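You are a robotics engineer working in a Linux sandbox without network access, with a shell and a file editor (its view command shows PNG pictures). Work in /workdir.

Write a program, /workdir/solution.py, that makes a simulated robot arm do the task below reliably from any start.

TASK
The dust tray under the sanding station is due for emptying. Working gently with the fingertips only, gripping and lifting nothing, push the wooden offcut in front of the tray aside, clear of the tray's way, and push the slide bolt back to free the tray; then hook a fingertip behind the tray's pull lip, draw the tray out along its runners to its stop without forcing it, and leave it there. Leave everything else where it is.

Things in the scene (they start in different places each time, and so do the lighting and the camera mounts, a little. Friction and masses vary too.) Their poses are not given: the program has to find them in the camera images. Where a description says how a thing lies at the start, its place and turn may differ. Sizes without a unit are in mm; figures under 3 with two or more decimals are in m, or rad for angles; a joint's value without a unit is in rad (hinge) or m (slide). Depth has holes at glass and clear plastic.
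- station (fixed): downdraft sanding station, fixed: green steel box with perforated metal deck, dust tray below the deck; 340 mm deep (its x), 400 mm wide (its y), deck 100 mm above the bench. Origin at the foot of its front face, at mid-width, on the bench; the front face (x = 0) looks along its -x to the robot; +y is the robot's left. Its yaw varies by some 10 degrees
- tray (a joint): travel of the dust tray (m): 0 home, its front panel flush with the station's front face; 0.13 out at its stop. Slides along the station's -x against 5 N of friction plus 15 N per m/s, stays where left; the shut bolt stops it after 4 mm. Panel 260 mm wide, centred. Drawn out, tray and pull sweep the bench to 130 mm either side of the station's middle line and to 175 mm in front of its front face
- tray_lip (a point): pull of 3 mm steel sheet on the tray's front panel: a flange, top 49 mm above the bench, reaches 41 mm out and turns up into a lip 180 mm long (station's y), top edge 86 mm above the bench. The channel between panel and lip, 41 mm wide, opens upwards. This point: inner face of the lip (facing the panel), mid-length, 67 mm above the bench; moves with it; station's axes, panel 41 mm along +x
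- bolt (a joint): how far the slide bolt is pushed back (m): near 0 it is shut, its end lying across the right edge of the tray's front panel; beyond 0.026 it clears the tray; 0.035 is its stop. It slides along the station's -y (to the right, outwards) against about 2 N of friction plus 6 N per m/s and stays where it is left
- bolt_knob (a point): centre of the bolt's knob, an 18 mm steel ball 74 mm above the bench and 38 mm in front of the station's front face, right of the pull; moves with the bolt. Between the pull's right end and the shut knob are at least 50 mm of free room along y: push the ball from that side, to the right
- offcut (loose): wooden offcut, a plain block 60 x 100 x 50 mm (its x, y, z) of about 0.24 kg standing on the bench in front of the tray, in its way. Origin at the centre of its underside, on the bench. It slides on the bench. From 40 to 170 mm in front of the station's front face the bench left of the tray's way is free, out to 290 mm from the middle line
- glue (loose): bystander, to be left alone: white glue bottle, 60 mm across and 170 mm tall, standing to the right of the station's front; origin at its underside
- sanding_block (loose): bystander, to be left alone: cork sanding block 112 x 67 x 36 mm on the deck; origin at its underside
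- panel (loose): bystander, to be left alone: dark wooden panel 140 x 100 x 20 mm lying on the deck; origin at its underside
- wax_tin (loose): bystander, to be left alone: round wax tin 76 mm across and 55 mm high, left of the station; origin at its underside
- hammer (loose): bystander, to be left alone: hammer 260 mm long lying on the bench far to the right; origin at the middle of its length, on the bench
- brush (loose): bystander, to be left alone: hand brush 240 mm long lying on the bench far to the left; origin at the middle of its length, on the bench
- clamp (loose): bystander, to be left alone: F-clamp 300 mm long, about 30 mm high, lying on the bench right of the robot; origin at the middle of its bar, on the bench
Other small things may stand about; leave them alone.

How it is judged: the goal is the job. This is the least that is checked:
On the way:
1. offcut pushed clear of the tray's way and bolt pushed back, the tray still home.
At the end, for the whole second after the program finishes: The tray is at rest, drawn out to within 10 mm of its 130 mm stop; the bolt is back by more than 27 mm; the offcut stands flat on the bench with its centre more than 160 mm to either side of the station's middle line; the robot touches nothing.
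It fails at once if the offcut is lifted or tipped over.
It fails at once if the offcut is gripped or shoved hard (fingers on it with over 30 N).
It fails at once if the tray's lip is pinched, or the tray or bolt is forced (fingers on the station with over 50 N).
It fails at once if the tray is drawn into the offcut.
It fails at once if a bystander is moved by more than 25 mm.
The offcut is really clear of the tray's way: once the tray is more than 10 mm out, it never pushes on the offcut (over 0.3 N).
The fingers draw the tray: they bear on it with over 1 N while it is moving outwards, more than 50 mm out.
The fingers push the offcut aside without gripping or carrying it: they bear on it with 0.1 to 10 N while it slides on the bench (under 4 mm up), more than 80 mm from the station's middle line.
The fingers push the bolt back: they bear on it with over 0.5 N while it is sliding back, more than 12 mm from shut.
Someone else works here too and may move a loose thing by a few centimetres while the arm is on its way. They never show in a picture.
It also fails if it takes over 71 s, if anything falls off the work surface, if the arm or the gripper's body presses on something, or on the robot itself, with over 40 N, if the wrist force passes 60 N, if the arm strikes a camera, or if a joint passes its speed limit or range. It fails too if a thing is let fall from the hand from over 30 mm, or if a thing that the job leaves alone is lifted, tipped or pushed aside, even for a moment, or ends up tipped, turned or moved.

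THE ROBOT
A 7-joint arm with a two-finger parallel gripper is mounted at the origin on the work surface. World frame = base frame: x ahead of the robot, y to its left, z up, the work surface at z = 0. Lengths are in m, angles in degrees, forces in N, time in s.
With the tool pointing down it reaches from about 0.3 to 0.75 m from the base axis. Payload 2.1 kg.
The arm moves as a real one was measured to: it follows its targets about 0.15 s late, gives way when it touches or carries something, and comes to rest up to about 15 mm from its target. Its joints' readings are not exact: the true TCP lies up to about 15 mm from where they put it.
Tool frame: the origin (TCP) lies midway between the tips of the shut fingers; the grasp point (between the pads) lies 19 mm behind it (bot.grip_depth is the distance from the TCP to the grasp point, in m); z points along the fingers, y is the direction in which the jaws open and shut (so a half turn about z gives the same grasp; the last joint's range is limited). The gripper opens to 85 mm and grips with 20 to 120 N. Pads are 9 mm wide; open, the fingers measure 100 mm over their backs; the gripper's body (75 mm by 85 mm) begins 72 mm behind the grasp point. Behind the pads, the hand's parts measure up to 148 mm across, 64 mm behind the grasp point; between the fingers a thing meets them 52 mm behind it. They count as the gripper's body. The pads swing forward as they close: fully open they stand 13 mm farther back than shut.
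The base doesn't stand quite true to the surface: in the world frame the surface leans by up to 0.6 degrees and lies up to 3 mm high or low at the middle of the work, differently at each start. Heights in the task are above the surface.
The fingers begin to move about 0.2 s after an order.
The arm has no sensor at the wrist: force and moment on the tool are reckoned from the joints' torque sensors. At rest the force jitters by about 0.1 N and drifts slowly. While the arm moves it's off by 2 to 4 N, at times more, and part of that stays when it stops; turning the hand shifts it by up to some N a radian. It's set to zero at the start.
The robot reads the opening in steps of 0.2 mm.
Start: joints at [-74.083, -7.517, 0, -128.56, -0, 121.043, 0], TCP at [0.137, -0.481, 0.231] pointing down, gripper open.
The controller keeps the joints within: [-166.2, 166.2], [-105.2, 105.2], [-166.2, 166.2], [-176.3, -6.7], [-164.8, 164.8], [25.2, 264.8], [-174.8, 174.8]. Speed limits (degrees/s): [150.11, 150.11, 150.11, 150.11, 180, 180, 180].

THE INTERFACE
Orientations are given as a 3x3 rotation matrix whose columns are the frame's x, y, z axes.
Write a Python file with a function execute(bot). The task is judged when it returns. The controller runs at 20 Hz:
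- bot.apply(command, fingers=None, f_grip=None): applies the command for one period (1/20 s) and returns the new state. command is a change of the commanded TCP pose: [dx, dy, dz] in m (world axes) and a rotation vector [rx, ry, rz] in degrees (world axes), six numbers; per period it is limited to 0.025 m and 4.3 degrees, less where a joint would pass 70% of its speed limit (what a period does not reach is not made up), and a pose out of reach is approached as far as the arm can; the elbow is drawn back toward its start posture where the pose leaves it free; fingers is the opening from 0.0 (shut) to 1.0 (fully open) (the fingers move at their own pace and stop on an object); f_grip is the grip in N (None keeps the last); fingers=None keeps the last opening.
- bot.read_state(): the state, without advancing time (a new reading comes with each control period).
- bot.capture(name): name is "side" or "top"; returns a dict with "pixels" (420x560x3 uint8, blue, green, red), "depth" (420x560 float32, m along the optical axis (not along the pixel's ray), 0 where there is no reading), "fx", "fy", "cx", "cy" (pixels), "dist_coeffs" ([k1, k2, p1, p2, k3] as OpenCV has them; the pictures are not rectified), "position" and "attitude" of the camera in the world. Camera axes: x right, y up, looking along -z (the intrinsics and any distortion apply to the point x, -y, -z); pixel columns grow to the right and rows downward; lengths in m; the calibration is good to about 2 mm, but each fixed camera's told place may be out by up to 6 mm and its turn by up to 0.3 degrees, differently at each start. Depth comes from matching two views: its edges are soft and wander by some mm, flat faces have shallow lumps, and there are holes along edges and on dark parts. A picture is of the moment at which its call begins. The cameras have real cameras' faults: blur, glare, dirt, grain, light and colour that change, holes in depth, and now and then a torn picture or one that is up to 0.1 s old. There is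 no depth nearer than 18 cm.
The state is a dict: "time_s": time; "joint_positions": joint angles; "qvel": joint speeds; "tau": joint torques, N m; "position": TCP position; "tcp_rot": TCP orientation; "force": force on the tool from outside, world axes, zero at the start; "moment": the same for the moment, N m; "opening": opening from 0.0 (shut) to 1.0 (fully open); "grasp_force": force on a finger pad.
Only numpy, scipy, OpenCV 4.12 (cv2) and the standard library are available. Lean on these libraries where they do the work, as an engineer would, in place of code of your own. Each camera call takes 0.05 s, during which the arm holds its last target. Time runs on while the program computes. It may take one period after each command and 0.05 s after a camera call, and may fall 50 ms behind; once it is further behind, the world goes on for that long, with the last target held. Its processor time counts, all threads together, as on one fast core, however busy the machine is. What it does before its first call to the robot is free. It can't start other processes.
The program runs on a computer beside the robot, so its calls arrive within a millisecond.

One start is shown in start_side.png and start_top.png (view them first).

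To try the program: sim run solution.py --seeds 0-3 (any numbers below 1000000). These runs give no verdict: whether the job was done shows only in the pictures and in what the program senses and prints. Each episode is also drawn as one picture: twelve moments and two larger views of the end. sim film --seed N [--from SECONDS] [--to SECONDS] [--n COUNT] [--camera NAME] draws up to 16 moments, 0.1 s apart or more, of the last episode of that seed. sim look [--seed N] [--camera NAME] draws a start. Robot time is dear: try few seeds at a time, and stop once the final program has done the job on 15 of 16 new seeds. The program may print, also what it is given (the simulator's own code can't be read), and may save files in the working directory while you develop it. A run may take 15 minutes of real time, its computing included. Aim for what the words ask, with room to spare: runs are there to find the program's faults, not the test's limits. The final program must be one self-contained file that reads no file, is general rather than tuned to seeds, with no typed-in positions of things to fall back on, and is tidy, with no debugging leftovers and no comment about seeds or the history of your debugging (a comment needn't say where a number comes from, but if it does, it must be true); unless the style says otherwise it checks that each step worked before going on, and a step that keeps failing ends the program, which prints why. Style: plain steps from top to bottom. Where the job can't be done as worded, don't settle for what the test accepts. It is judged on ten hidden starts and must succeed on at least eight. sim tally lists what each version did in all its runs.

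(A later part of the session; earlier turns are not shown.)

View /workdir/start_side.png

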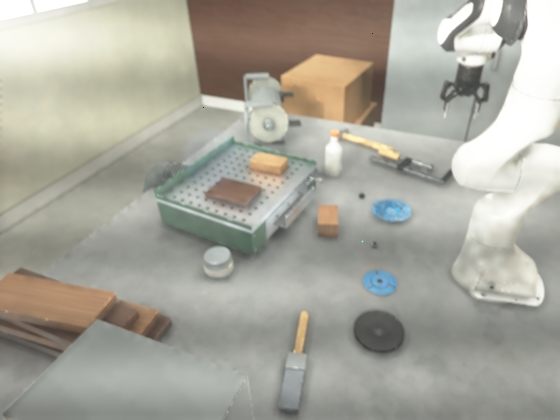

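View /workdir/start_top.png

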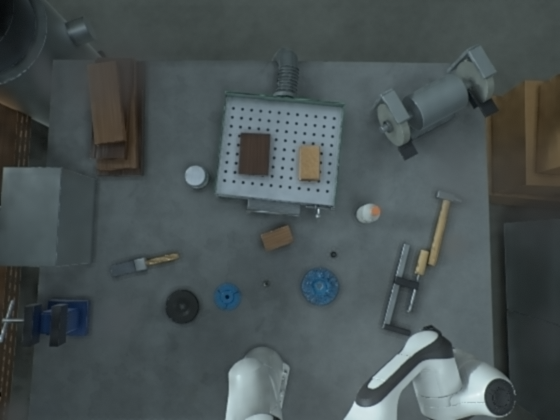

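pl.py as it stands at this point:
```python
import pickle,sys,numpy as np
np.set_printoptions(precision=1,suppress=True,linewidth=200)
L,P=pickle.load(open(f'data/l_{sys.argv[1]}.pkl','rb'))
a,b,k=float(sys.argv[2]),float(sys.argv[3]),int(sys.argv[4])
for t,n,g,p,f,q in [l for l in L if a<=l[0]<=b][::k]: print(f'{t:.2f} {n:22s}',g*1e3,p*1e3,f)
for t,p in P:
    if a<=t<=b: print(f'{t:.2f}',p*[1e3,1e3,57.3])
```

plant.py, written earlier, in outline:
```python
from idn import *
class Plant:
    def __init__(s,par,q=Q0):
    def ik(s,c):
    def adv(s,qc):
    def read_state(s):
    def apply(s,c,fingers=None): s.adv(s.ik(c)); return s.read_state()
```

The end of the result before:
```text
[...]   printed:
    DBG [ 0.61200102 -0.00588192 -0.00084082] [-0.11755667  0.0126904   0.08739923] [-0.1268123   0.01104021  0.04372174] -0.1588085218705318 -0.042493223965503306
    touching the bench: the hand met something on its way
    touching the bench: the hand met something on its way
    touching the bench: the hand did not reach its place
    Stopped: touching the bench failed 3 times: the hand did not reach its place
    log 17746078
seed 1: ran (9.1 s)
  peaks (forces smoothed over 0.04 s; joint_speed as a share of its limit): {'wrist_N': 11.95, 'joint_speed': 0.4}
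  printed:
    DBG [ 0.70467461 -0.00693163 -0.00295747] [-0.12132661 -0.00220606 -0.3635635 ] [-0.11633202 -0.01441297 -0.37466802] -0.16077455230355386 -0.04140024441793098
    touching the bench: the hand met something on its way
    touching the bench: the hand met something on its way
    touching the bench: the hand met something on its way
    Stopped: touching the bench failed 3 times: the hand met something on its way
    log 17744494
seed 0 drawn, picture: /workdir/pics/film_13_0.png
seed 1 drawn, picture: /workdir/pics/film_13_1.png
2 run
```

```bash
cd /workdir; python3 pl.py 17746078 3 9 1
```

```text
3.00 move/do_job            [-210.7 -109.3  233.3] [-238.7 -149.4  234.4] [-4.2  0.1 -1.7]
3.05 move/do_job            [-204.4  -95.2  233.3] [-234.1 -137.2  235.6] [-4.2 -0.5 -2. ]
3.10 move/do_job            [-198.5  -81.9  233.3] [-229.5 -128.8  237.5] [-7.2 -3.3 -0.8]
3.15 move/do_job            [-192.9  -69.4  233.3] [-223.4 -120.4  239.2] [-8.1 -5.9 -0.8]
3.20 move/do_job            [-187.8  -57.8  233.3] [-215.3 -108.1  239.7] [-8.3 -7.3  0.2]
3.25 move/do_job            [-183.   -47.2  233.3] [-206.4  -90.2  238.5] [-6.4 -6.5  1. ]
3.30 move/do_job            [-178.7  -37.5  233.3] [-198.6  -69.1  235.7] [-5.8 -3.3 -1.3]
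3.35 move/do_job            [-174.9  -28.9  233.3] [-193.5  -49.4  232.3] [-5.3 -0.5 -0.7]
3.40 move/do_job            [-171.5  -21.3  233.3] [-190.9  -36.6  230. ] [-7.9  2.1 -2. ]
3.45 move/do_job            [-168.6  -14.9  233.3] [-187.7  -34.1  230.6] [-8.9  0.4 -2. ]
3.50 move/do_job            [-166.3   -9.5  233.3] [-182.3  -37.9  234.2] [-8.7 -2.  -2.3]
3.55 move/do_job            [-164.4   -5.4  233.3] [-175.1  -40.1  239.1] [-8.6 -7.7 -0.8]
3.60 move/do_job            [-163.1   -2.4  233.3] [-168.4  -34.3  242.2] [ -6.7 -11.5   0.8]
3.65 move/do_job            [-162.3   -0.6  233.3] [-165.5  -19.5  241. ] [-5.1 -7.6  2.7]
3.70 move/do_job            [-162.    -0.   233.3] [-167.3   -0.4  235. ] [-4.3 -2.   1.1]
3.75 move/do_job            [-161.9    0.6  233. ] [-171.5   13.9  227.8] [-7.4  4.2 -3.1]
3.80 move/do_job            [-161.5    2.3  232.1] [-173.4   14.2  224.1] [-9.3  5.2 -3.7]
3.85 move/do_job            [-160.8    5.1  230.7] [-169.6    0.7  226.5] [-9.6  1.6 -3.5]
3.90 move/do_job            [-159.8    9.   228.6] [-160.8  -17.4  234.3] [-7.3 -5.9 -1.8]
3.95 move/do_job            [-158.7   13.9  226. ] [-152.   -28.2  242.4] [ -6.2 -12.1   2. ]
4.00 move/do_job            [-157.2   19.9  223. ] [-147.9  -26.3  245.3] [ -5.2 -12.3   3.9]
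4.05 move/do_job            [-155.6   26.7  219.4] [-151.   -10.4  240.9] [-3.5 -9.4  3.3]
4.10 move/do_job            [-153.7   34.4  215.4] [-159.6   11.5  231. ] [-5.6 -3.4  0.7]
4.15 move/do_job            [-151.7   42.9  211. ] [-167.2   29.1  220.3] [-9.6  5.1 -2.9]
4.20 move/do_job            [-149.5   52.   206.2] [-168.1   33.3  214.6] [-11.6   5.2  -3.5]
4.25 move/do_job            [-147.2   61.7  201.2] [-160.2   24.6  216.3] [-9.5  0.9 -3.8]
4.30 move/do_job            [-144.7   71.9  195.9] [-147.2   12.7  222.9] [-7.1 -6.2 -1.8]
4.35 move/do_job            [-142.2   82.4  190.4] [-135.2    8.   228.3] [ -5.7 -11.2   1.8]
4.40 move/do_job            [-139.6   93.1  184.8] [-130.    14.1  227.1] [ -3.9 -12.1   4.2]
4.45 move/do_job            [-137.   104.   179.2] [-132.4   30.5  218.5] [ -3.7 -10.1   2.8]
4.50 move/do_job            [-134.4  114.9  173.5] [-138.6   53.8  205.2] [-6.4 -4.8 -0.4]
4.55 move/do_job            [-131.8  125.6  167.9] [-143.3   74.8  192.6] [-9.9  1.5 -4.1]
4.60 move/do_job            [-129.3  136.1  162.4] [-140.9   85.8  186.1] [-12.5   2.4  -4.6]
4.65 move/do_job            [-126.8  146.3  157.1] [-130.3   85.8  187.4] [-11.7   0.4  -4.5]
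4.70 move/do_job            [-124.5  156.   152.1] [-114.    80.9  193.3] [-7.2 -4.4  1.4]
4.75 move/do_job            [-122.3  165.1  147.3] [-100.9   78.8  196.7] [-3.8 -9.4  3.3]
4.80 move/do_job            [-120.3  173.6  142.9] [-97.5  84.4 193. ] [ -2.6 -10.4   4.7]
4.85 move/do_job            [-118.4  181.3  138.9] [-103.2   98.4  182.4] [ -3.4 -10.8   1.7]
4.90 move/do_job            [-116.8  188.1  135.3] [-112.1  119.2  169.1] [-7.3 -5.9 -1.8]
4.95 move/do_job            [-115.3  194.1  132.3] [-117.8  139.9  158.6] [-10.5  -0.4  -5. ]
5.00 move/do_job            [-114.2  199.   129.7] [-115.1  153.2  155.4] [-14.5   2.2  -6.2]
5.05 move/do_job            [-113.2  202.9  127.7] [-101.4  156.2  159.8] [-11.1   3.5  -2.9]
5.10 move/do_job            [-112.5  205.7  126.2] [-83.7 149.3 166.5] [-6.  -1.3  2.3]
5.15 move/do_job            [-112.1  207.4  125.3] [-72.7 139.9 168.2] [-2.6 -6.9  5.7]
5.20 move/do_job            [-112.  208.  125.] [-74.  136.  161.8] [-0.9 -9.4  3.7]
5.25 move/lift              [-112.  208.  125.] [-85.3 142.5 150.3] [ -4.  -13.3  -0.2]
5.30 move/touch             [-112.   208.   124.4] [-98.4 160.  140.3] [-7.5 -6.1 -6.1]
5.35 move/touch             [-112.   208.   122.5] [-105.7  180.6  137.4] [-12.3  -0.7  -5.2]
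5.40 move/touch             [-112.   208.   119.5] [-101.5  195.   143.1] [-13.    4.5  -5.1]
5.45 give_way/move          [-101.5  195.   146.1] [-89.1 194.6 153. ] [-10.5   7.6   1.6]
5.50 move/lift              [-101.5  195.   146.1] [-75.1 178.2 160. ] [-7.5  1.6  0.1]
5.55 move/touch             [-101.6  195.1  145.5] [-64.2 155.2 163.9] [-3.1 -3.3  2.2]
5.60 move/touch             [-101.8  195.4  143.5] [-60.3 137.9 164.8] [-2.5 -9.8  2.1]
5.65 move/touch             [-102.2  195.8  140.4] [-64.6 134.6 162.6] [ -2.5 -14.2   0.4]
5.70 move/touch             [-102.7  196.5  136. ] [-74.1 147.7 160. ] [ -3.8 -11.1  -2.7]
5.75 move/touch             [-103.4  197.3  130.7] [-84.3 170.2 159.4] [-7.6 -1.8 -1.5]
5.80 move/touch             [-104.1  198.2  124.6] [-91.6 188.6 160.3] [-11.5   4.5  -0.8]
5.85 move/touch             [-105.   199.3  117.8] [-92.1 191.9 161. ] [-11.5   7.6   0.9]
5.90 move/touch             [-105.8  200.4  110.5] [-86.2 177.6 159. ] [-10.2   3.1   3.7]
5.95 move/touch             [-106.8  201.5  103.1] [-78.7 154.2 152.2] [-4.6 -4.3  3.3]
6.00 move/touch             [-107.7  202.6   95.6] [-74.3 135.6 140.5] [ -2.3 -11.4   1. ]
6.05 move/touch             [-108.5  203.7   88.3] [-75.7 133.  127. ] [ -3.4 -14.4  -0.1]
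6.10 move/touch             [-109.4  204.7   81.5] [-82.2 147.9 115. ] [ -4.  -11.3  -2. ]
6.15 move/touch             [-110.1  205.7   75.4] [-91.4 173.7 107.5] [-5.9 -2.  -2.4]
6.20 move/touch             [-110.8  206.5   70.1] [-100.   195.6  104.1] [-8.4  4.5 -1.8]
6.25 move/touch             [-111.3  207.1   65.8] [-103.1  202.   103.3] [-12.7   6.2  -0.6]
6.30 move/touch             [-111.7  207.6   62.6] [-98.1 190.8 102.4] [-11.4   5.9   1.9]
6.35 move/touch             [-111.9  207.9   60.7] [-88.3 168.3  98.6] [-5.8 -3.   3. ]
6.40 move/touch             [-112.  208.   60.] [-80.9 148.2  91.2] [ -3.3 -11.2   2. ]
6.45 move/touch             [-112.   208.    59.4] [-80.1 142.4  81.7] [ -3.  -13.4   0.7]
6.50 move/touch             [-112.   208.    57.5] [-85.8 154.3  73.1] [ -3.6 -13.9  -2.5]
6.55 move/touch             [-112.   208.    54.5] [-95.4 178.6  68.5] [-7.  -5.  -3.9]
6.60 move/touch             [-112.   208.    50.6] [-104.2  202.3   69.6] [-10.1   2.5  -2.9]
6.65 move/touch             [-112.   208.    46.3] [-105.6  213.2   74.2] [-11.5   7.1  -1.3]
6.70 give_way/move          [-105.6  213.2   77.2] [-99.1 205.8  78.7] [-10.3   8.1   1.7]
6.75 move/lift              [-105.6  213.2   77.2] [-88.  183.3  79.9] [-7.7 -0.8  0.9]
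6.80 move/touch             [-105.8  213.1   76.7] [-77.6 159.5  79.2] [-4.  -8.7 -0.8]
6.85 move/touch             [-106.4  212.6   75.2] [-73.9 147.5  77.7] [ -2.  -11.6   0.1]
6.90 move/touch             [-107.2  211.9   72.9] [-78.3 152.6  75.8] [ -2.2 -15.5   1. ]
6.95 move/touch             [-108.2  211.1   70.1] [-88.3 173.7  75.3] [-5.  -8.5 -1.2]
7.00 move/touch             [-109.4  210.2   67.1] [-100.2  198.8   76.2] [-9.2  1.4 -0.9]
7.05 move/touch             [-110.4  209.3   64.3] [-107.7  213.8   77.2] [-12.    5.9   1. ]
7.10 move/touch             [-111.3  208.6   62. ] [-106.9  211.4   76.9] [-13.3   8.7   1.4]
7.15 move/touch             [-111.8  208.2   60.5] [-98.4 191.8  74.7] [-8.4  1.5  1.7]
7.20 move/touch             [-112.  208.   60.] [-88.6 165.5  70.7] [-3.8 -5.9  0.6]
7.25 move/touch             [-112.   208.    59.4] [-83.4 148.2  65.8] [ -2.1 -14.4  -1.2]
7.30 move/touch             [-112.   208.    57.5] [-85.3 148.4  61.1] [ -1.7 -16.6  -1.3]
7.35 move/touch             [-112.   208.    54.5] [-93.1 166.3  58.5] [ -2.9 -10.3  -1.6]
7.40 move/touch             [-112.   208.    50.6] [-104.3  192.    58.5] [-7.6 -1.5 -1.5]
7.45 move/touch             [-112.   208.    46.3] [-112.5  211.1   60.2] [-10.3   4.2  -1.1]
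7.50 move/touch             [-112.   208.    41.7] [-113.3  213.9   61.6] [-12.3   7.8   0.9]
7.55 move/touch             [-112.   208.    37.4] [-105.4  199.2   61.2] [-9.7  5.7  1.5]
7.60 move/touch             [-112.   208.    33.5] [-94.4 174.5  57.8] [-4.  -4.5  1.7]
7.65 move/touch             [-112.   208.    30.5] [-86.9 154.7  51.3] [ -1.9 -12.6   1.8]
7.70 move/touch             [-112.   208.    28.6] [-86.8 150.8  42.9] [ -2.  -14.2  -0.1]
7.75 move/touch             [-112.  208.   28.] [-93.4 164.6  35.2] [ -2.5 -12.7  -1.7]
7.80 move/touch             [-112.  208.   28.] [-104.2  189.5   30.6] [-7.  -3.8 -2.8]
7.85 move/touch             [-112.  208.   28.] [-113.1  211.    30.1] [-9.5  3.8 -2.4]
7.90 move/touch             [-112.  208.   28.] [-114.   218.6   32.8] [-12.7   7.1  -1.5]
7.95 move/touch             [-112.  208.   28.] [-105.8  208.5   35.9] [-13.    5.8   0.6]
8.00 move/touch             [-112.  208.   28.] [-92.5 185.8  37.7] [-6.2 -1.9  2. ]
8.05 move/touch             [-112.  208.   28.] [-83.4 163.8  36.6] [-1.4 -9.9  0.8]
8.10 move/touch             [-112.  208.   28.] [-83.8 154.7  33.3] [ -0.8 -12.9   0.3]
8.15 move/touch             [-112.  208.   28.] [-91.9 163.8  29.9] [ -3.  -14.8  -1.8]
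8.20 move/touch             [-112.  208.   28.] [-103.8  187.4   28.7] [-7.3 -5.7 -1.8]
8.25 move/touch             [-112.  208.   28.] [-112.9  212.4   31. ] [-11.3   2.3  -1.7]
8.30 move/touch             [-112.  208.   28.] [-114.   225.7   35.1] [-12.9   6.4  -0.3]
8.35 move/touch             [-112.  208.   28.] [-106.7  220.7   38. ] [-11.4   7.8   0.9]
8.40 move/touch             [-112.  208.   28.] [-95.  198.4  37.5] [-6.6  1.6  2.2]
8.45 move/touch             [-112.  208.   28.] [-87.4 171.2  33.4] [-1.8 -7.8  1.3]
8.50 move/touch             [-112.  208.   28.] [-87.7 154.8  27.6] [ -1.6 -12.5  -0.8]
8.55 move/touch             [-112.  208.   28.] [-94.1 157.5  23.3] [ -4.1 -15.3  -2.4]
```

```bash
cd /workdir; cat > idn2.py <<'E'
import pickle,numpy as np
from scipy.optimize import least_squares
np.set_printoptions(precision=2,suppress=True,linewidth=200)
for k in ('17746078','17744494'):
    L,_=pickle.load(open(f'data/l_{k}.pkl','rb'))
    t=np.array([l[0] for l in L]);g=np.array([l[2] for l in L]);p=np.array([l[3] for l in L])
    n=[i for i,l in enumerate(L) if l[1].startswith('give')][0]
    cmd=[g[0]];ep=np.zeros(3);cp=np.zeros(3)
    for i in range(1,n):
        e=np.array([np.interp(t[i-1]-.125,t[:i],g[:i,j]) for j in range(3)])-p[i-1]
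        c=.8*e+2*(e-ep); cmd.append(cmd[-1]+g[i]-g[i-1]+c-cp+.1*e); ep=e;cp=c
    cmd=np.array(cmd)
    print(k)
    for i in range(0,min(n,62),2): print(t[i].round(2),(np.diff(cmd,axis=0)[i]*1e3),(cmd[i]-p[i])*1e3,(g[i]-p[i])*1e3,np.diff(p,axis=0)[i]*1e3)
    dc=np.diff(cmd,axis=0);dp=np.diff(p[:n],axis=0); m=min(np.argmax(np.linalg.norm(dc,axis=1)>.025),n-1)
    print('unsat',m)
    for j in range(3):
        A=np.array([np.r_[dp[i-2:i,j][::-1],dc[i-5:i+1,j][::-1]] for i in range(6,m)]); w=np.linalg.lstsq(A,dp[6:m,j],rcond=None)[0]; print(w,(A@w-dp[6:m,j]).std()*1e3)
E
python3 idn2.py
```

```text
17746078
1.4 [1.58 3.5  0.  ] [0.27 0.59 0.  ] [0.27 0.59 0.  ] [ 0.01 -0.02  0.02]
1.5 [1.95 4.23 0.01] [ 2.67  6.07 -0.07] [ 2.42  5.41 -0.02] [ 0.    0.06 -0.08]
1.6 [ 4.25 10.79  0.43] [ 7.79 17.63  0.45] [ 6.3  14.46  0.25] [ 1.19  1.45 -0.8 ]
1.7 [2.   9.2  2.07] [11.54 33.73  4.84] [ 8.81 23.75  2.28] [ 4.01  5.56 -1.26]
1.8 [ 1.72  9.14 -0.23] [ 5.68 38.2  10.25] [ 7.84 28.93  4.2 ] [5.27 8.67 0.38]
1.9 [ 7.63 14.62 -3.27] [ 1.88 41.39  6.12] [ 8.09 33.5   2.3 ] [2.9  9.44 1.89]
2.0 [10.62 16.16 -0.27] [15.24 52.19 -2.66] [14.44 39.7  -1.  ] [ 3.41 12.07 -0.05]
2.1 [ 2.22 10.85  3.7 ] [23.23 55.08  1.32] [17.8  41.73  0.39] [ 8.96 16.88 -1.89]
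2.2 [ 1.47 15.75 -0.48] [ 5.85 43.27 10.82] [12.47 39.33  3.35] [ 9.19 15.06  0.54]
2.3 [16.07 25.37 -4.26] [ 0.45 53.34  4.48] [12.63 44.83  0.86] [ 2.45 12.37  2.26]
2.4 [12.66 17.16  1.18] [29.86 75.49 -5.74] [23.24 52.86 -2.51] [ 5.82 17.84 -0.4 ]
2.5 [-0.59  9.55  3.18] [30.68 66.07  0.4 ] [23.63 49.6  -0.67] [11.79 22.63 -1.3 ]
2.6 [ 6.72 20.47 -2.08] [ 8.08 44.16  5.83] [16.76 42.51  0.78] [ 7.66 15.65  0.99]
2.7 [19.43 30.75 -2.54] [18.2  66.22 -1.9 ] [21.24 50.53 -1.76] [ 2.56 11.66  1.12]
2.8 [ 6.59 13.93  1.37] [44.99 93.7  -6.09] [29.27 58.41 -3.08] [ 7.22 19.03 -0.52]
2.9 [4.47 4.78 1.42] [39.25 73.34 -1.64] [28.11 49.57 -1.62] [ 7.63 22.01 -0.71]
3.0 [11.4  20.75 -2.09] [38.89 49.28  0.32] [28.02 40.1  -1.11] [ 4.64 12.21  1.19]
3.1 [ 8.49 25.36 -3.27] [52.37 76.02 -7.98] [31.04 46.87 -4.16] [6.1  8.39 1.7 ]
3.2 [-0.07  4.37  1.14] [ 50.01  97.66 -15.16] [27.59 50.24 -6.44] [ 8.95 17.86 -1.22]
3.3 [ 4.12 -6.24  5.21] [33.51 57.54 -5.93] [19.85 31.61 -2.41] [ 5.03 19.71 -3.45]
3.4 [ 9.41 15.54 -0.37] [38.95 20.07  9.06] [19.43 15.25  3.25] [3.18 2.5  0.59]
3.5 [-4.03 25.68 -8.93] [41.89 66.35 -1.27] [16.1  28.4  -0.91] [ 7.23 -2.13  4.93]
3.6 [ -2.21 -14.09   0.29] [ 17.87  95.19 -25.45] [ 5.38 31.87 -8.93] [ 2.98 14.74 -1.25]
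3.7 [ 11.75 -23.36  13.86] [20.44 20.89 -8.97] [ 5.28  0.38 -1.67] [-4.25 14.33 -7.22]
3.8 [-2.02 27.77 -4.67] [ 47.71 -19.23  23.64] [ 11.97 -11.97   8.04] [  3.82 -13.51   2.43]
3.9 [-15.44  32.53 -20.97] [19.79 81.69 -7.16] [ 0.99 26.38 -5.64] [  8.83 -10.82   8.12]
4.0 [  7.65 -11.99   0.35] [-14.32 130.34 -52.69] [ -9.37  46.13 -22.35] [-3.17 15.85 -4.4 ]
4.1 [ 21.52 -14.35  10.73] [ 24.66  55.61 -28.13] [  5.91  22.9  -15.57] [ -7.59  17.55 -10.67]
4.2 [ -7.14  40.35 -14.17] [63.65 29.8   0.57] [18.63 18.73 -8.39] [ 7.97 -8.64  1.7 ]
4.3 [-16.22  38.51 -26.46] [ 16.55 142.92 -47.86] [  2.45  59.14 -27.06] [12.   -4.69  5.32]
4.4 [12.77 -1.26  0.66] [-21.07 193.77 -92.75] [ -9.59  79.02 -42.3 ] [-2.36 16.38 -8.63]
unsat 18
[ 1.96 -1.47  0.18  0.17 -0.13  0.05  0.18 -0.01] 0.06076738581860907
[ 0.75 -0.14 -0.36  0.46  0.1   0.1  -0.02  0.18] 0.1727352445515006
[ 6.97 -6.35  1.98 -0.9  -0.24 -0.23 -0.31 -0.39] 0.04512912296842158
17744494
1.4 [ 2.34  3.47 -0.14] [ 0.4   0.63 -0.05] [ 0.4   0.63 -0.05] [-0.03  0.07 -0.06]
1.5 [ 2.61  4.13 -0.28] [4.02 5.41 0.07] [ 3.54  4.99 -0.05] [ 0.02  0.05 -0.05]
1.6 [6.24 9.83 0.38] [11.37 16.23  0.29] [ 9.25 13.28  0.18] [ 1.64  1.3  -0.62]
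1.7 [3.72 8.52 2.16] [17.74 31.15  3.92] [13.45 21.9   1.95] [ 5.34  5.1  -1.27]
1.8 [ 3.81  8.28 -0.09] [12.32 35.28  9.68] [13.42 26.65  3.96] [7.11 8.   0.2 ]
1.9 [10.66 13.88 -3.15] [ 9.43 38.2   6.37] [14.7  30.97  2.4 ] [5.07 8.36 1.85]
2.0 [13.98 14.67 -0.18] [24.32 49.77 -2.42] [22.16 37.18 -0.82] [ 6.04 11.31  0.13]
2.1 [5.4  9.08 3.69] [33.26 50.88  0.76] [26.31 38.46  0.27] [12.19 16.26 -1.75]
2.2 [ 5.73 14.49 -0.6 ] [15.83 36.9   9.79] [21.53 35.16  2.95] [12.21 14.01  0.53]
2.3 [19.39 26.33 -4.38] [12.88 47.72  3.58] [22.65 41.23  0.46] [ 6.08 10.38  2.03]
2.4 [16.55 16.02  1.39] [42.14 74.17 -5.62] [33.65 50.62 -2.44] [ 9.19 16.58 -0.82]
2.5 [6.43 7.92 2.82] [46.5  63.85  2.04] [36.14 47.31 -0.04] [14.68 21.37 -1.01]
2.6 [11.17 19.21 -3.07] [29.7  42.21  5.21] [31.3  40.4   0.58] [11.22 15.25  1.15]
2.7 [22.27 29.23 -1.42] [40.97 60.85 -2.75] [36.11 47.19 -1.83] [ 6.56 10.95  0.37]
2.8 [14.85 13.91  1.94] [69.21 88.09 -2.8 ] [45.55 55.09 -1.72] [ 9.49 17.24 -0.49]
2.9 [ 6.89  7.71 -1.85] [72.89 73.7  -0.37] [46.43 49.26 -1.49] [13.88 19.61  1.66]
3.0 [ 8.75 14.84 -3.28] [ 57.83  55.45 -10.48] [39.74 40.91 -5.32] [11.62 14.48  1.35]
3.1 [16.54 22.02  4.27] [ 59.82  64.77 -14.47] [38.53 42.18 -5.9 ] [ 7.21  9.35 -2.94]
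3.2 [7.99 9.18 3.77] [75.6  84.94  2.56] [40.32 45.53  0.46] [10.54 14.81 -1.81]
3.3 [-2.49 -3.72 -7.1 ] [61.59 61.72  5.32] [31.31 33.03  1.  ] [14.73 18.5   3.84]
3.4 [ 4.91 10.07 -2.72] [ 28.77  24.97 -17.62] [16.42 17.1  -6.34] [ 6.53  6.37 -0.07]
3.5 [19.63 24.95 12.66] [41.43 51.41 -9.07] [18.76 24.23 -1.63] [-1.51 -2.19 -6.3 ]
3.6 [-0.88 -3.43 -0.45] [73.22 90.51 22.78] [25.18 32.63  8.71] [ 7.56 10.25  1.16]
3.7 [-19.66 -23.04 -15.82] [37.39 42.28  4.08] [ 7.74 10.39  1.03] [11.26 16.16  7.49]
3.8 [11.26 12.27  6.58] [ -2.84 -16.35 -30.47] [ -6.75 -11.78  -9.13] [-3.95 -6.33 -5.05]
3.9 [18.58 36.19 16.37] [39.61 51.02  8.35] [ 7.48 14.98  3.73] [ -7.2  -15.27  -8.5 ]
4.0 [-10.95  -3.53 -15.83] [ 69.83 127.95  36.18] [16.68 43.98  9.48] [7.36 8.59 5.18]
4.1 [-11.09 -25.06 -20.72] [ 24.44  76.31 -16.44] [  2.08  27.86 -10.72] [ 4.64 23.08  4.49]
4.2 [28.25 22.76 13.21] [ 24.75   4.83 -40.8 ] [  6.64   7.26 -18.61] [ -9.87  -1.29 -12.43]
4.3 [ 4.15 54.77  6.6 ] [91.56 90.12 15.65] [27.23 40.72 -1.5 ] [  1.31 -14.    -8.62]
4.4 [-13.35   8.39 -22.83] [ 77.18 198.52  19.71] [22.91 79.5  -2.15] [11.29  9.83  3.94]
unsat 18
[ 1.65 -1.31  0.18  0.1  -0.02  0.06  0.15  0.14] 0.07968688588228354
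[ 1.66 -0.79 -0.3   0.53 -0.06 -0.03 -0.14  0.13] 0.1285393045771141
[ 7.4  -6.65  2.19 -0.94 -0.3  -0.18 -0.26 -0.48] 0.04831639331110626
```

```bash
cd /workdir; cat > tune.py <<'E'
from plant import *
import itertools
from multiprocessing import Pool
pa=np.load('par.npy'); pb=np.array([9.5,9,.125,.14,.03,.25,.55,.25,.55,1.1,1.5,1.8]); pc=np.array([13,12,.07,.10,.085,.2,.5,.2,.5,.8,1.,1.5])
def run(par,kind,k,lag,acc):
    P=Plant(par,np.radians([0,20,0,-140,0,160,0])); s=P.read_state(); aim=s['position'].copy(); H=[aim]*6; corr=np.zeros(3); cmd=aim.copy()
    w=np.array({0:[0,0,.5,.5,0,0],1:[.1,.2,.25,.2,.15,.1]}[lag])
    def step(a):
        nonlocal s,aim,H,corr,cmd
        e=w@np.array(H[::-1])-s['position']
        if kind=='I': corr=corr+k*e
        else: corr=corr+k*(e-corr)
        s=P.apply([*(a+corr-cmd),0,0,0]); cmd=a+corr; aim=a; H=H[1:]+[a if kind=='I' else cmd]
    over=[];st=[];lat=[];fin=[]
    def move(p,v=.15,settle=True):
        p=np.array(p);a=aim.copy();l=np.linalg.norm(p-a);n=int(max(l/v,acc*np.sqrt(l))/.05)+1;d=(p-a)/l
        o=0
        for i in range(1,n+1+(20 if settle else 0)):
            step(a+(p-a)*(.5-.5*np.cos(np.pi*min(i/n,1)))); o=max(o,(s['position']-p)@d)
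        if settle: over.append(o); fin.append(np.linalg.norm(s['position']-p))
    def feel(d,l,v):
        a=aim.copy();d=np.array(d);m=0
        for i in range(1,int(l/v/.05)+1):
            step(a+d*i*v*.05); e=s['position']-a; m=max(m,np.linalg.norm(e-d*(e@d)))
        lat.append(m)
    move([.5,.2,.12],settle=False);move([.5,.2,.03]);feel([0,0,-1],.03,.013);move([.5,.2,.1],settle=False);move([.54,-.04,.1],settle=False);move([.54,-.04,.07]);feel([1,0,0],.03,.013)
    move([.55,-.04,.07],settle=False);move([.55,-.04,.11],settle=False);move([.57,.125,.11],settle=False);move([.57,.125,.07]);feel([0,-1,0],.03,.013)
    move([.57,.125,.125],settle=False);move([.5,-.1,.125],settle=False);move([.5,-.1,.07]);feel([0,0,-1],.045,.025);move([.5,.15,.025],.04,False);move([.5,.15,.125],settle=False);move([.58,-.12,.125],.2,False);move([.58,-.12,.098]);feel([0,0,-1],.033,.03);move([.58,-.135,.065],.04);feel([0,-1,0],.04,.015)
    return np.max(over)*1e3,np.mean(fin)*1e3,np.max(fin)*1e3,np.mean(lat)*1e3,np.max(lat)*1e3
def job(c): return c,np.array([run(p,*c) for p in (pa,pb,pc)])
if __name__=='__main__':
    for c,r in Pool(4).map(job,[(*a,l,acc) for a in [('I',.05),('I',.08),('M',.1),('M',.15),('M',.25),('M',.35)] for l in (0,1) for acc in (3,4)]): print(c,*r.round(1))
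E
OMP_NUM_THREADS=1 python3 tune.py
```

```text
('I', 0.05, 0, 3) [4.2 1.8 2.3 2.1 3.2] [2.9 4.1 6.6 4.6 7.7] [0.4 1.7 2.9 3.4 5.5]
('I', 0.05, 0, 4) [2.5 1.4 1.8 2.5 4.4] [3.8 3.8 7.2 3.8 7.1] [1.3 2.1 4.4 3.1 5.7]
('I', 0.05, 1, 3) [4.6 2.  2.6 2.1 3.2] [2.8 3.8 6.3 4.5 7.7] [0.8 1.9 3.  3.5 5.5]
('I', 0.05, 1, 4) [2.7 1.5 1.9 2.5 4.4] [3.8 3.9 7.2 3.8 7.1] [0.8 2.  4.1 3.1 5.7]
('I', 0.08, 0, 3) [8.8 3.1 4.9 3.3 4.9] [6.5 2.8 3.8 3.3 4.9] [4.8 2.7 3.6 3.8 5.5]
('I', 0.08, 0, 4) [5.5 2.8 3.7 2.7 3.7] [6.5 2.2 2.7 3.  4.6] [3.5 2.8 4.2 3.9 6.1]
('I', 0.08, 1, 3) [9.3 3.3 5.4 3.5 5.3] [6.9 2.8 3.4 3.4 5.4] [5.4 3.1 3.9 3.5 5.2]
('I', 0.08, 1, 4) [5.9 2.9 4.1 2.8 4. ] [6.5 2.3 2.8 3.1 4.8] [3.4 2.8 3.9 3.9 5.9]
('M', 0.1, 0, 3) [8.5 3.1 4.9 3.3 4.9] [6.1 2.7 4.5 3.1 4.5] [4.5 2.6 3.3 3.8 5.7]
('M', 0.1, 0, 4) [5.1 2.6 3.6 2.5 3.5] [6.6 2.  2.7 2.9 3.9] [3.6 2.3 3.8 3.7 5.8]
('M', 0.1, 1, 3) [9.  3.3 5.5 3.5 5.3] [6.6 2.6 3.7 3.2 4.8] [5.1 3.  3.9 3.4 5.3]
('M', 0.1, 1, 4) [5.5 2.8 3.9 2.8 3.8] [6.7 2.1 2.7 2.9 4.2] [3.7 2.5 4.4 3.9 5.9]
('M', 0.15, 0, 3) [10.9  3.6  7.4  4.3  6.4] [9.6 2.5 4.1 3.9 7.3] [7.3 3.  5.3 4.3 6.7]
('M', 0.15, 0, 4) [6.1 2.5 4.7 3.8 5.4] [8.  3.  3.9 3.2 6.1] [5.9 2.6 3.4 3.6 5.5]
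('M', 0.15, 1, 3) [11.4  3.5  7.5  4.4  6.1] [10.   2.6  4.3  4.   7.7] [7.9 3.  5.6 4.8 6.9]
('M', 0.15, 1, 4) [6.3 2.3 3.8 4.  6.1] [8.3 3.  4.  3.2 6.2] [6.2 2.4 3.4 3.2 5.7]
('M', 0.25, 0, 3) [12.2  3.6  7.4  4.9  7. ] [12.1  5.   8.4  5.3  7.3] [12.7  3.4  6.5  5.7  7.5]
('M', 0.25, 0, 4) [6.2 2.9 5.1 3.8 5.3] [8.5 2.6 4.4 4.6 6.3] [6.5 3.7 6.3 5.  7.1]
('M', 0.25, 1, 3) [12.1  3.2  5.2  4.8  6.8] [12.   4.   6.5  5.2  7.3] [13.6  3.1  4.9  5.8  8.4]
('M', 0.25, 1, 4) [6.9 2.6 4.8 4.1 5.4] [8.6 2.4 3.5 4.4 6.3] [8.5 3.2 5.5 4.4 5.2]
('M', 0.35, 0, 3) [12.1  4.5  6.1  5.1  6.2] [12.   2.   3.2  4.9  8.6] [12.2  5.5  8.6  6.3  8.2]
('M', 0.35, 0, 4) [8.  3.1 6.7 4.  5.8] [9.2 1.7 2.7 4.7 6.4] [10.   3.1  5.6  4.9  6.6]
('M', 0.35, 1, 3) [12.3  4.7  6.7  5.1  6.2] [11.3  2.6  4.   4.8  8.6] [12.   5.2  7.4  5.9  8.8]
('M', 0.35, 1, 4) [9.7 3.3 5.8 4.3 5.3] [9.4 2.1 3.  4.2 6.1] [10.4  3.6  4.7  5.4  6.8]
```

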